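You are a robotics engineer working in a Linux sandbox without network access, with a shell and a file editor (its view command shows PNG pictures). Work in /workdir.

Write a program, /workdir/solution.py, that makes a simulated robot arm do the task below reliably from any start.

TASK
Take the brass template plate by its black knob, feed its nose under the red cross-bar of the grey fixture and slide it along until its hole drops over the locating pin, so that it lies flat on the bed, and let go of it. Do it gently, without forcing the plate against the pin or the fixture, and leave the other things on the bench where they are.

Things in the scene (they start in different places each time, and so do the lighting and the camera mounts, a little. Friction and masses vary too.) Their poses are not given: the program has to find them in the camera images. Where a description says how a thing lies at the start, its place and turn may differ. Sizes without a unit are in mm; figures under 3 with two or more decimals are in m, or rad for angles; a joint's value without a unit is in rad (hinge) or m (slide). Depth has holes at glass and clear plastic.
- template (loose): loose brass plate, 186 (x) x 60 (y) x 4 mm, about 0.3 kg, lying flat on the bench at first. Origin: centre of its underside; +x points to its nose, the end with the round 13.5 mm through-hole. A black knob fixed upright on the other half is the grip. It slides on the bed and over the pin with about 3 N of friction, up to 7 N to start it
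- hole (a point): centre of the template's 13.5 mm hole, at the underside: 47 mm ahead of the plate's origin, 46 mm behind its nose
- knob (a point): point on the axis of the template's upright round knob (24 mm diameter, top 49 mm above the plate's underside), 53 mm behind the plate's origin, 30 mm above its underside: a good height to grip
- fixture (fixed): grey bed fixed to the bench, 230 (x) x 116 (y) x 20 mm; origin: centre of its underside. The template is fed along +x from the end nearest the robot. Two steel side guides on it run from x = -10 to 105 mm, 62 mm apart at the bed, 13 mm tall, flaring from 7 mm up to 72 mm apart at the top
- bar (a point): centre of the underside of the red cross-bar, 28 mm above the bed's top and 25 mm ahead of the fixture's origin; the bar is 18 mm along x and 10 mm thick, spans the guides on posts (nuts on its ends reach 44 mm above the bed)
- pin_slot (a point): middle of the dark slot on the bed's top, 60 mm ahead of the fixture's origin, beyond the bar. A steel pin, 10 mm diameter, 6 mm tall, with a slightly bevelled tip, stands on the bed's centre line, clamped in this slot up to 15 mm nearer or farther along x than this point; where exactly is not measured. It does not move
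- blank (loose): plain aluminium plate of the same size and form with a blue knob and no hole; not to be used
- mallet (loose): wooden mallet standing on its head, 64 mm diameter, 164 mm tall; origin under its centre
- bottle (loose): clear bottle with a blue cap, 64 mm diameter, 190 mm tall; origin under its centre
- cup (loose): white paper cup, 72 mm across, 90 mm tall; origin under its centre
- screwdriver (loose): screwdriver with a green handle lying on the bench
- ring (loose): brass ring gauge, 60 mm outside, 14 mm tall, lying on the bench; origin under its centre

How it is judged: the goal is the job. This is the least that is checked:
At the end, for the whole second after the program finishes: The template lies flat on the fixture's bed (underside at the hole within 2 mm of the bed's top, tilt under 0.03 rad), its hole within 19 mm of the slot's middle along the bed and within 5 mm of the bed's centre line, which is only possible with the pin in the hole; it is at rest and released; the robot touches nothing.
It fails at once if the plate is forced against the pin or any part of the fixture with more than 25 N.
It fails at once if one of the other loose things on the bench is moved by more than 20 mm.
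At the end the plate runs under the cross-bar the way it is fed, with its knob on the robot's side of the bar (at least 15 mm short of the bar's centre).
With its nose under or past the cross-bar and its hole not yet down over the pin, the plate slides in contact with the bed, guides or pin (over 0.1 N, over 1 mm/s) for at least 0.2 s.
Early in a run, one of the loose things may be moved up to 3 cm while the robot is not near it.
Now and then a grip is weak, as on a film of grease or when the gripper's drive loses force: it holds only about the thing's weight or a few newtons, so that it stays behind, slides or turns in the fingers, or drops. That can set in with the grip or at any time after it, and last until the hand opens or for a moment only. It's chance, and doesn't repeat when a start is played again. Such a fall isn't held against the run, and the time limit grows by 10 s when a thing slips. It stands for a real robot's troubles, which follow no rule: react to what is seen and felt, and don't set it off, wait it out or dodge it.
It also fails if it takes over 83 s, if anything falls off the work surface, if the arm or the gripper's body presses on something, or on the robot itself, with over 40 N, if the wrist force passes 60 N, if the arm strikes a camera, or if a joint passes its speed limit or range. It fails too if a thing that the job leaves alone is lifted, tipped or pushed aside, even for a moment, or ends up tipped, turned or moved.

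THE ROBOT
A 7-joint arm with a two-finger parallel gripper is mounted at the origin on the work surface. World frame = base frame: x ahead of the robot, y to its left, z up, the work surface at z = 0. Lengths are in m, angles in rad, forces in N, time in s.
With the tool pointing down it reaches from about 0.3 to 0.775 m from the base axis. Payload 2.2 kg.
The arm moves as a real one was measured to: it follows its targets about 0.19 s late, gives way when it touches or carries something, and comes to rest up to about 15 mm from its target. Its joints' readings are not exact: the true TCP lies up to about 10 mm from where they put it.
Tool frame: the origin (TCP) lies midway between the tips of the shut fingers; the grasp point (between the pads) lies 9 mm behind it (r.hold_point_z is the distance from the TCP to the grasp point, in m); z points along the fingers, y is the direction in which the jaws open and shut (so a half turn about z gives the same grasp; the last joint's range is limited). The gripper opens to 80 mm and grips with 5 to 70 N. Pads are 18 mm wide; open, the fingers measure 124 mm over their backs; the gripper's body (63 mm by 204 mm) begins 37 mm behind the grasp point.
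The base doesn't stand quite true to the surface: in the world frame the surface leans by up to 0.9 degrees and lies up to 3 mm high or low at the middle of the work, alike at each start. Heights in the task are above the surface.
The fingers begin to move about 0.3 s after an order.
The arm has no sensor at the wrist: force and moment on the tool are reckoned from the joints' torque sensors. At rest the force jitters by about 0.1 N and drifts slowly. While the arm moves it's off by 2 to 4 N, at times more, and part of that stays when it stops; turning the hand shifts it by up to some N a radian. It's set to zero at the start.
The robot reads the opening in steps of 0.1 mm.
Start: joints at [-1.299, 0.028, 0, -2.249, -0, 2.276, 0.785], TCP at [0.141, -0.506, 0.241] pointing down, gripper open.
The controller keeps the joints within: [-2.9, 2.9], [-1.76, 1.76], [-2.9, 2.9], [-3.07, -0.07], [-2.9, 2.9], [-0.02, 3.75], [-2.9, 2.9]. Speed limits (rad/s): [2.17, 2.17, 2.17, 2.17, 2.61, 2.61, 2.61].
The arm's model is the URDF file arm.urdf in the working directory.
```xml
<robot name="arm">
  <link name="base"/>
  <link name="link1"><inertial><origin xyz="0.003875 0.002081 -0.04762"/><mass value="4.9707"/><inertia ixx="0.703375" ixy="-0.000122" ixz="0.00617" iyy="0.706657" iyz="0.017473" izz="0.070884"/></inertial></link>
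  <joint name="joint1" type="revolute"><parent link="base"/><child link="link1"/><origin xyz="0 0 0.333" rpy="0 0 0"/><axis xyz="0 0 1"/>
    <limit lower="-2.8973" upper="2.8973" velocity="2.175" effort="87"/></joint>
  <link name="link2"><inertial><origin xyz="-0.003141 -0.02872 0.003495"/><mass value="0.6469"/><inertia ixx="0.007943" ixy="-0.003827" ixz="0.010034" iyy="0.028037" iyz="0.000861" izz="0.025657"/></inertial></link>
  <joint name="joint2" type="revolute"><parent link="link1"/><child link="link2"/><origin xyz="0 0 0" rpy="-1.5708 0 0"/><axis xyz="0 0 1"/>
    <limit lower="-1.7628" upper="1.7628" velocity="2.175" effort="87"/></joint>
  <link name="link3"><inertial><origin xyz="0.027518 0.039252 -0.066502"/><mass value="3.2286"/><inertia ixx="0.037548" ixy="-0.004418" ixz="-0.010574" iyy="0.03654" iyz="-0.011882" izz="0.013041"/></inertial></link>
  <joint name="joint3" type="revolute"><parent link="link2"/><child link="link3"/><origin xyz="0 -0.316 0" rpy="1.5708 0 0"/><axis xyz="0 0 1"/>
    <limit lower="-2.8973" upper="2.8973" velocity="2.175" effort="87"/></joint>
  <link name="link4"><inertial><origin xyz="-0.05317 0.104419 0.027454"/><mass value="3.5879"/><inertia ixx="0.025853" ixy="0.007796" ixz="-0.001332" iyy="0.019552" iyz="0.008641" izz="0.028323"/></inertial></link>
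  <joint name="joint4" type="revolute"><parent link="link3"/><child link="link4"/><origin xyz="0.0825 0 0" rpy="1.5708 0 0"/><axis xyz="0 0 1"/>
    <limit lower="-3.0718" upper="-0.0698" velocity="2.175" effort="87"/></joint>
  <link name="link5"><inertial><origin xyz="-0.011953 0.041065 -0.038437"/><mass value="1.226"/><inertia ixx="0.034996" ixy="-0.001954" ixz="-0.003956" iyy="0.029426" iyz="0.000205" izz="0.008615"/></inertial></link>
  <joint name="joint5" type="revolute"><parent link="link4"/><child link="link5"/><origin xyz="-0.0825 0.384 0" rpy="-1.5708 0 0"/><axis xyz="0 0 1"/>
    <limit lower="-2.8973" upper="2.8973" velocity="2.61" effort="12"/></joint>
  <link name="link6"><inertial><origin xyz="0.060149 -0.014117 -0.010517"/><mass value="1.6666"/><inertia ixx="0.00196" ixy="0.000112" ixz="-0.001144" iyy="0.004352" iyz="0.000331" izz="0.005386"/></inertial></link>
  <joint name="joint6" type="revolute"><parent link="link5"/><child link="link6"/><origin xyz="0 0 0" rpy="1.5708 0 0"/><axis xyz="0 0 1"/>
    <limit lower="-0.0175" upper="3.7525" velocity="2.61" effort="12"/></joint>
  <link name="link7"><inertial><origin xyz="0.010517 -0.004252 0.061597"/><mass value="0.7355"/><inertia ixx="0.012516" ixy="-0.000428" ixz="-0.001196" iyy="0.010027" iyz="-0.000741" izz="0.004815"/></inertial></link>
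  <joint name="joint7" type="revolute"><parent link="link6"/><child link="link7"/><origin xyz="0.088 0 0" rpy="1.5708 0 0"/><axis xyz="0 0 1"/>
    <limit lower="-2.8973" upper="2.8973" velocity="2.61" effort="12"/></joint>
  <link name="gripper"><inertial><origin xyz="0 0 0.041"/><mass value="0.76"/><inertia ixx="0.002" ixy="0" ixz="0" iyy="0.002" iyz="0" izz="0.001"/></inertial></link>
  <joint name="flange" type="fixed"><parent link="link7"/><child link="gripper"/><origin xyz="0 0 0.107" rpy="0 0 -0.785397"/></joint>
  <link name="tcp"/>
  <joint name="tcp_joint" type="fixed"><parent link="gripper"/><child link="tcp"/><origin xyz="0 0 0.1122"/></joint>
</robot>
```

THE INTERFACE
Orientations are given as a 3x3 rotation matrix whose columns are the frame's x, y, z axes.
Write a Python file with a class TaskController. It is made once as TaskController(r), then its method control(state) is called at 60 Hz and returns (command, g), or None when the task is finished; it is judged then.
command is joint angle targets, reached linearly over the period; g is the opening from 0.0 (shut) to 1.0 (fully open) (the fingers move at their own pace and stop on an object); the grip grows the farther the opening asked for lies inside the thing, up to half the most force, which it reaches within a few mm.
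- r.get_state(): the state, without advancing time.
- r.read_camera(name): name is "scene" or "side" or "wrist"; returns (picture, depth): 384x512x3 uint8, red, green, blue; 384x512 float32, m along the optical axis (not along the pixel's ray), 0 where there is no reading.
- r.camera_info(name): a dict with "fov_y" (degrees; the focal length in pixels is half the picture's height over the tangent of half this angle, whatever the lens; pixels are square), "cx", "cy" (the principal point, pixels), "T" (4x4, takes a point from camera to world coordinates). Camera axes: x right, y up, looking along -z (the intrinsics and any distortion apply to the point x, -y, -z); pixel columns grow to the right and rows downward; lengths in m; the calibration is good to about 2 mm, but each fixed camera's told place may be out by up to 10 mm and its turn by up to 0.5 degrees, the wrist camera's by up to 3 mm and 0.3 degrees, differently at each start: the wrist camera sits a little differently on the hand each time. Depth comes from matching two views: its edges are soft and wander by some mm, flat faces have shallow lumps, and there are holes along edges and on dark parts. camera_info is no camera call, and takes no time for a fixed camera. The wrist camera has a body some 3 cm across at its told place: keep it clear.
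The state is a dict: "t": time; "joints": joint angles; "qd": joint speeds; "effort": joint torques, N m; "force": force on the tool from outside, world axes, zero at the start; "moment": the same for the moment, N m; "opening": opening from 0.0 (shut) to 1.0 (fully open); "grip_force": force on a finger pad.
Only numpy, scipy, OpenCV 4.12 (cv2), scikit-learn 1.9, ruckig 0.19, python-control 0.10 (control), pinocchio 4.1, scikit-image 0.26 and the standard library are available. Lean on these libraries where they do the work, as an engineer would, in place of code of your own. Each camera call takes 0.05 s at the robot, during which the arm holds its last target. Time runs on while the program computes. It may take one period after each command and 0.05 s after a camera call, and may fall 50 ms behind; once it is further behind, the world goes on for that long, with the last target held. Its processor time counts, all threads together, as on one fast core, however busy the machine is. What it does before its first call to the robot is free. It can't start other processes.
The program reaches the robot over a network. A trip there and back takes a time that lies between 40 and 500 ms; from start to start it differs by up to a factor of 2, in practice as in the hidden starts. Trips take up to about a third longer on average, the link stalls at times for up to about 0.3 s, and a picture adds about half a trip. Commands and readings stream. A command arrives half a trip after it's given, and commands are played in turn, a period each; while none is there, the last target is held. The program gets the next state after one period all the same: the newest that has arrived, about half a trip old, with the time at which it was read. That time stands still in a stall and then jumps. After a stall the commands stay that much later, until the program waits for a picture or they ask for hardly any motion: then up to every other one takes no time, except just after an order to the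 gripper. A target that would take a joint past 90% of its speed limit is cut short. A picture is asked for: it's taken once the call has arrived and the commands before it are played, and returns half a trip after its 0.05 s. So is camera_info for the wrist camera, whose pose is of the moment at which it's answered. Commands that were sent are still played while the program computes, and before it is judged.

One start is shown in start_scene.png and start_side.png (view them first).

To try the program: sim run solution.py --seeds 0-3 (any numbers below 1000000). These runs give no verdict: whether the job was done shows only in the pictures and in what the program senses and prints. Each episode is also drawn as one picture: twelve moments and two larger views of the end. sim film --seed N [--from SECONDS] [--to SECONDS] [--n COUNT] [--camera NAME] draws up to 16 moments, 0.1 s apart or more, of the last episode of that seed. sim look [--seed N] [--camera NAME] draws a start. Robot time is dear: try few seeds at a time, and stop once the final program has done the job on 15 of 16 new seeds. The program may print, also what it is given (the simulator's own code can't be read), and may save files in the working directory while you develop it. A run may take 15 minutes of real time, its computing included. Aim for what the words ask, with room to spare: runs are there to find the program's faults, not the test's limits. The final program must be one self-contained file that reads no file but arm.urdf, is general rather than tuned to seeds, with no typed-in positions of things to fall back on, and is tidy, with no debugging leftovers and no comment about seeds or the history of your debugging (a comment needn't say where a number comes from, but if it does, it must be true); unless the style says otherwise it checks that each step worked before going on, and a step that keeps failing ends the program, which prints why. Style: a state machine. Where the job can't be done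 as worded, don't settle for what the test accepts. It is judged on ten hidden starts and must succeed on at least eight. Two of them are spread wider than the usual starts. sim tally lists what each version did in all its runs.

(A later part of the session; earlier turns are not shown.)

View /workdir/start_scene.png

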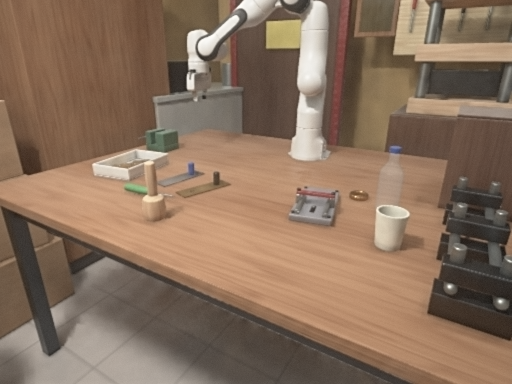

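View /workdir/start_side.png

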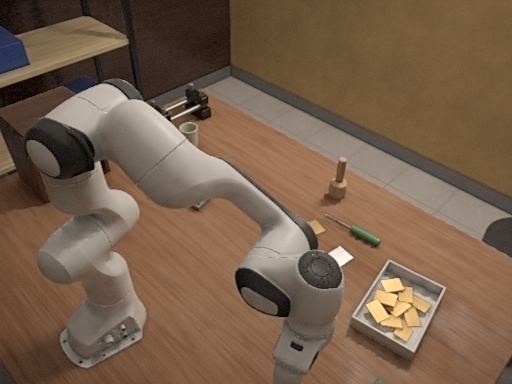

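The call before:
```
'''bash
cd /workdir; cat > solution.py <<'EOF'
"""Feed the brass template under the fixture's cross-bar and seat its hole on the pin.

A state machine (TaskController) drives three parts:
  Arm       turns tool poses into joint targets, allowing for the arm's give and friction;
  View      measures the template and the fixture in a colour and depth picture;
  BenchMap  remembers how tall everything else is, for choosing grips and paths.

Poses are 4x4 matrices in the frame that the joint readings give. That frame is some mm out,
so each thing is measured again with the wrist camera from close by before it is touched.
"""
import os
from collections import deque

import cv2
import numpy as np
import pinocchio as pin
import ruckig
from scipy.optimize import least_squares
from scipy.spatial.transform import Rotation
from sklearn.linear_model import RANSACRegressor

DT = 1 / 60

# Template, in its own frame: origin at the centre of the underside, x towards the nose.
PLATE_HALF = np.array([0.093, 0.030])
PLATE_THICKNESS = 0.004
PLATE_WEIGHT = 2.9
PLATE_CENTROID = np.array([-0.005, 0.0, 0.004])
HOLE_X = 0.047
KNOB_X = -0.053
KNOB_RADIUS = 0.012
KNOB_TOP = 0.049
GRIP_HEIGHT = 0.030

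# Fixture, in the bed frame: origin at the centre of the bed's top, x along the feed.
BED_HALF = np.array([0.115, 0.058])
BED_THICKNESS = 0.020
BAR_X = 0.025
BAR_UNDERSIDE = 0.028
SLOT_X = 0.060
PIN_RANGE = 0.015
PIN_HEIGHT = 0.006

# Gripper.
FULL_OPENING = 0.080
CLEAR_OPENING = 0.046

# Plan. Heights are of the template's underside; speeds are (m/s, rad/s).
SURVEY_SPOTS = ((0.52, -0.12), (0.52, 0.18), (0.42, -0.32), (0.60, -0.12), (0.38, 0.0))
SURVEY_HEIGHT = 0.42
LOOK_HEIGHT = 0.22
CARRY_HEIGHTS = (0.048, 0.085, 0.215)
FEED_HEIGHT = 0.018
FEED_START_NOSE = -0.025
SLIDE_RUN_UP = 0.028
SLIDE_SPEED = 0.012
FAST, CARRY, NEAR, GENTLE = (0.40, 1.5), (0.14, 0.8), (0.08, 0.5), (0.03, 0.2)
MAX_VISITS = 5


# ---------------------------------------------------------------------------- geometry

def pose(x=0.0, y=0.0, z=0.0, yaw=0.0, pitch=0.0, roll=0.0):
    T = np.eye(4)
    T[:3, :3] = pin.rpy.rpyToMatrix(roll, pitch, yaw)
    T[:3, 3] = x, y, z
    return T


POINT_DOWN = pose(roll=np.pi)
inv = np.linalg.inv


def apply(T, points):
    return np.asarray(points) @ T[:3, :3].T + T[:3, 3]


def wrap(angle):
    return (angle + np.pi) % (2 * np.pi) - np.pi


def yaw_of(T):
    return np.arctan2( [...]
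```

View /workdir/a.png

View /workdir/b.png

```text
data/id_66314.pkl
   [ 0.6748 -0.1488  0.0049  1.2719] [ 0.6638  0.048   0.0222 -0.1651] 0.063132073441814 [0.0057 0.0139 0.    ] 0.146
   None None None None 0.042
data/sv_12246.pkl
   [ 0.4916 -0.1001  0.0059 -1.6721] [ 0.5473  0.0755  0.0231 -0.2066] 0.04847167548716896 [0. 0. 0.] 0.105
   [ 0.4902 -0.0948  0.0061 -1.669 ] [ 0.5465  0.0823  0.0235 -0.1974] 0.048118076105245454 [0. 0. 0.] 0.104
   [ 0.4895 -0.1003  0.0016 -1.6692] None None [0. 0. 0.] 0.066
data/sv_35993.pkl
   [ 0.4802 -0.2837  0.0098 -0.3969] [ 0.5865  0.0996  0.026  -0.1199] 0.055827852160197894 [0. 0. 0.] 0.103
   None [ 0.5865  0.1047  0.0253 -0.1166] 0.05512903059417648 None 0.069
   [ 0.4787 -0.2838  0.0075 -0.3996] None None [0. 0. 0.] 0.068
data/sv_40722.pkl
   [ 0.5049 -0.2246  0.0093 -0.7028] None None [0. 0. 0.] 0.069
   None [ 0.6005  0.1887  0.0246 -0.0069] 0.07397181820218333 None 0.07
   [ 0.5036 -0.2247  0.0067 -0.6994] None None [0. 0. 0.] 0.066
data/sv_42883.pkl
   [ 0.5594 -0.0954  0.0091  2.2195] None None [0. 0. 0.] 0.067
   [ 0.5589 -0.0904  0.0087  2.2235] None None [0. 0. 0.] 0.065
   [ 0.5584 -0.0958  0.0041  2.2222] None None [0. 0. 0.] 0.065
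data/sv_45116.pkl
   [ 0.6279 -0.1987  0.0077 -2.4414] [ 0.6015  0.1135  0.0233 -0.0612] 0.047087442632853055 [0. 0. 0.] 0.11
   None [ 0.5998  0.1193  0.0223 -0.0578] 0.04605827085946623 None 0.083
   [ 0.6005 -0.1861  0.003  -2.4379] None None [0. 0. 0.] 0.064
data/sv_70586.pkl
   [ 0.5441 -0.2335  0.0087  1.1102] [ 0.6062  0.0872  0.0238 -0.0872] 0.05428689305364399 [0. 0. 0.] 0.103
   None [ 0.6069  0.0927  0.0245 -0.0869] 0.05350458789946235 None 0.075
   [ 0.5429 -0.233   0.0057  1.114 ] None None [0. 0. 0.] 0.07
data/sv_85268.pkl
   [ 0.6044 -0.2312  0.0099 -2.7342] [0.5923 0.1063 0.0246 0.2072] 0.0672805365446411 [0.03 0.   0.  ] 0.118
   None [0.5911 0.112  0.0243 0.2158] 0.06595089456643667 None 0.069
   [ 0.6027 -0.2307  0.0062 -2.728 ] None None [0.03 0.   0.  ] 0.084
data/sv_97682.pkl
   [ 0.4495 -0.1969  0.0062 -0.947 ] [ 0.629  -0.0078  0.0251 -0.1281] 0.06042115957385127 [0. 0. 0.] 0.102
   None [ 0.6287 -0.0019  0.0248 -0.1271] 0.05937279949574031 None 0.072
   [ 0.4538 -0.2176  0.0037 -0.9448] None None [0. 0. 0.] 0.079
```

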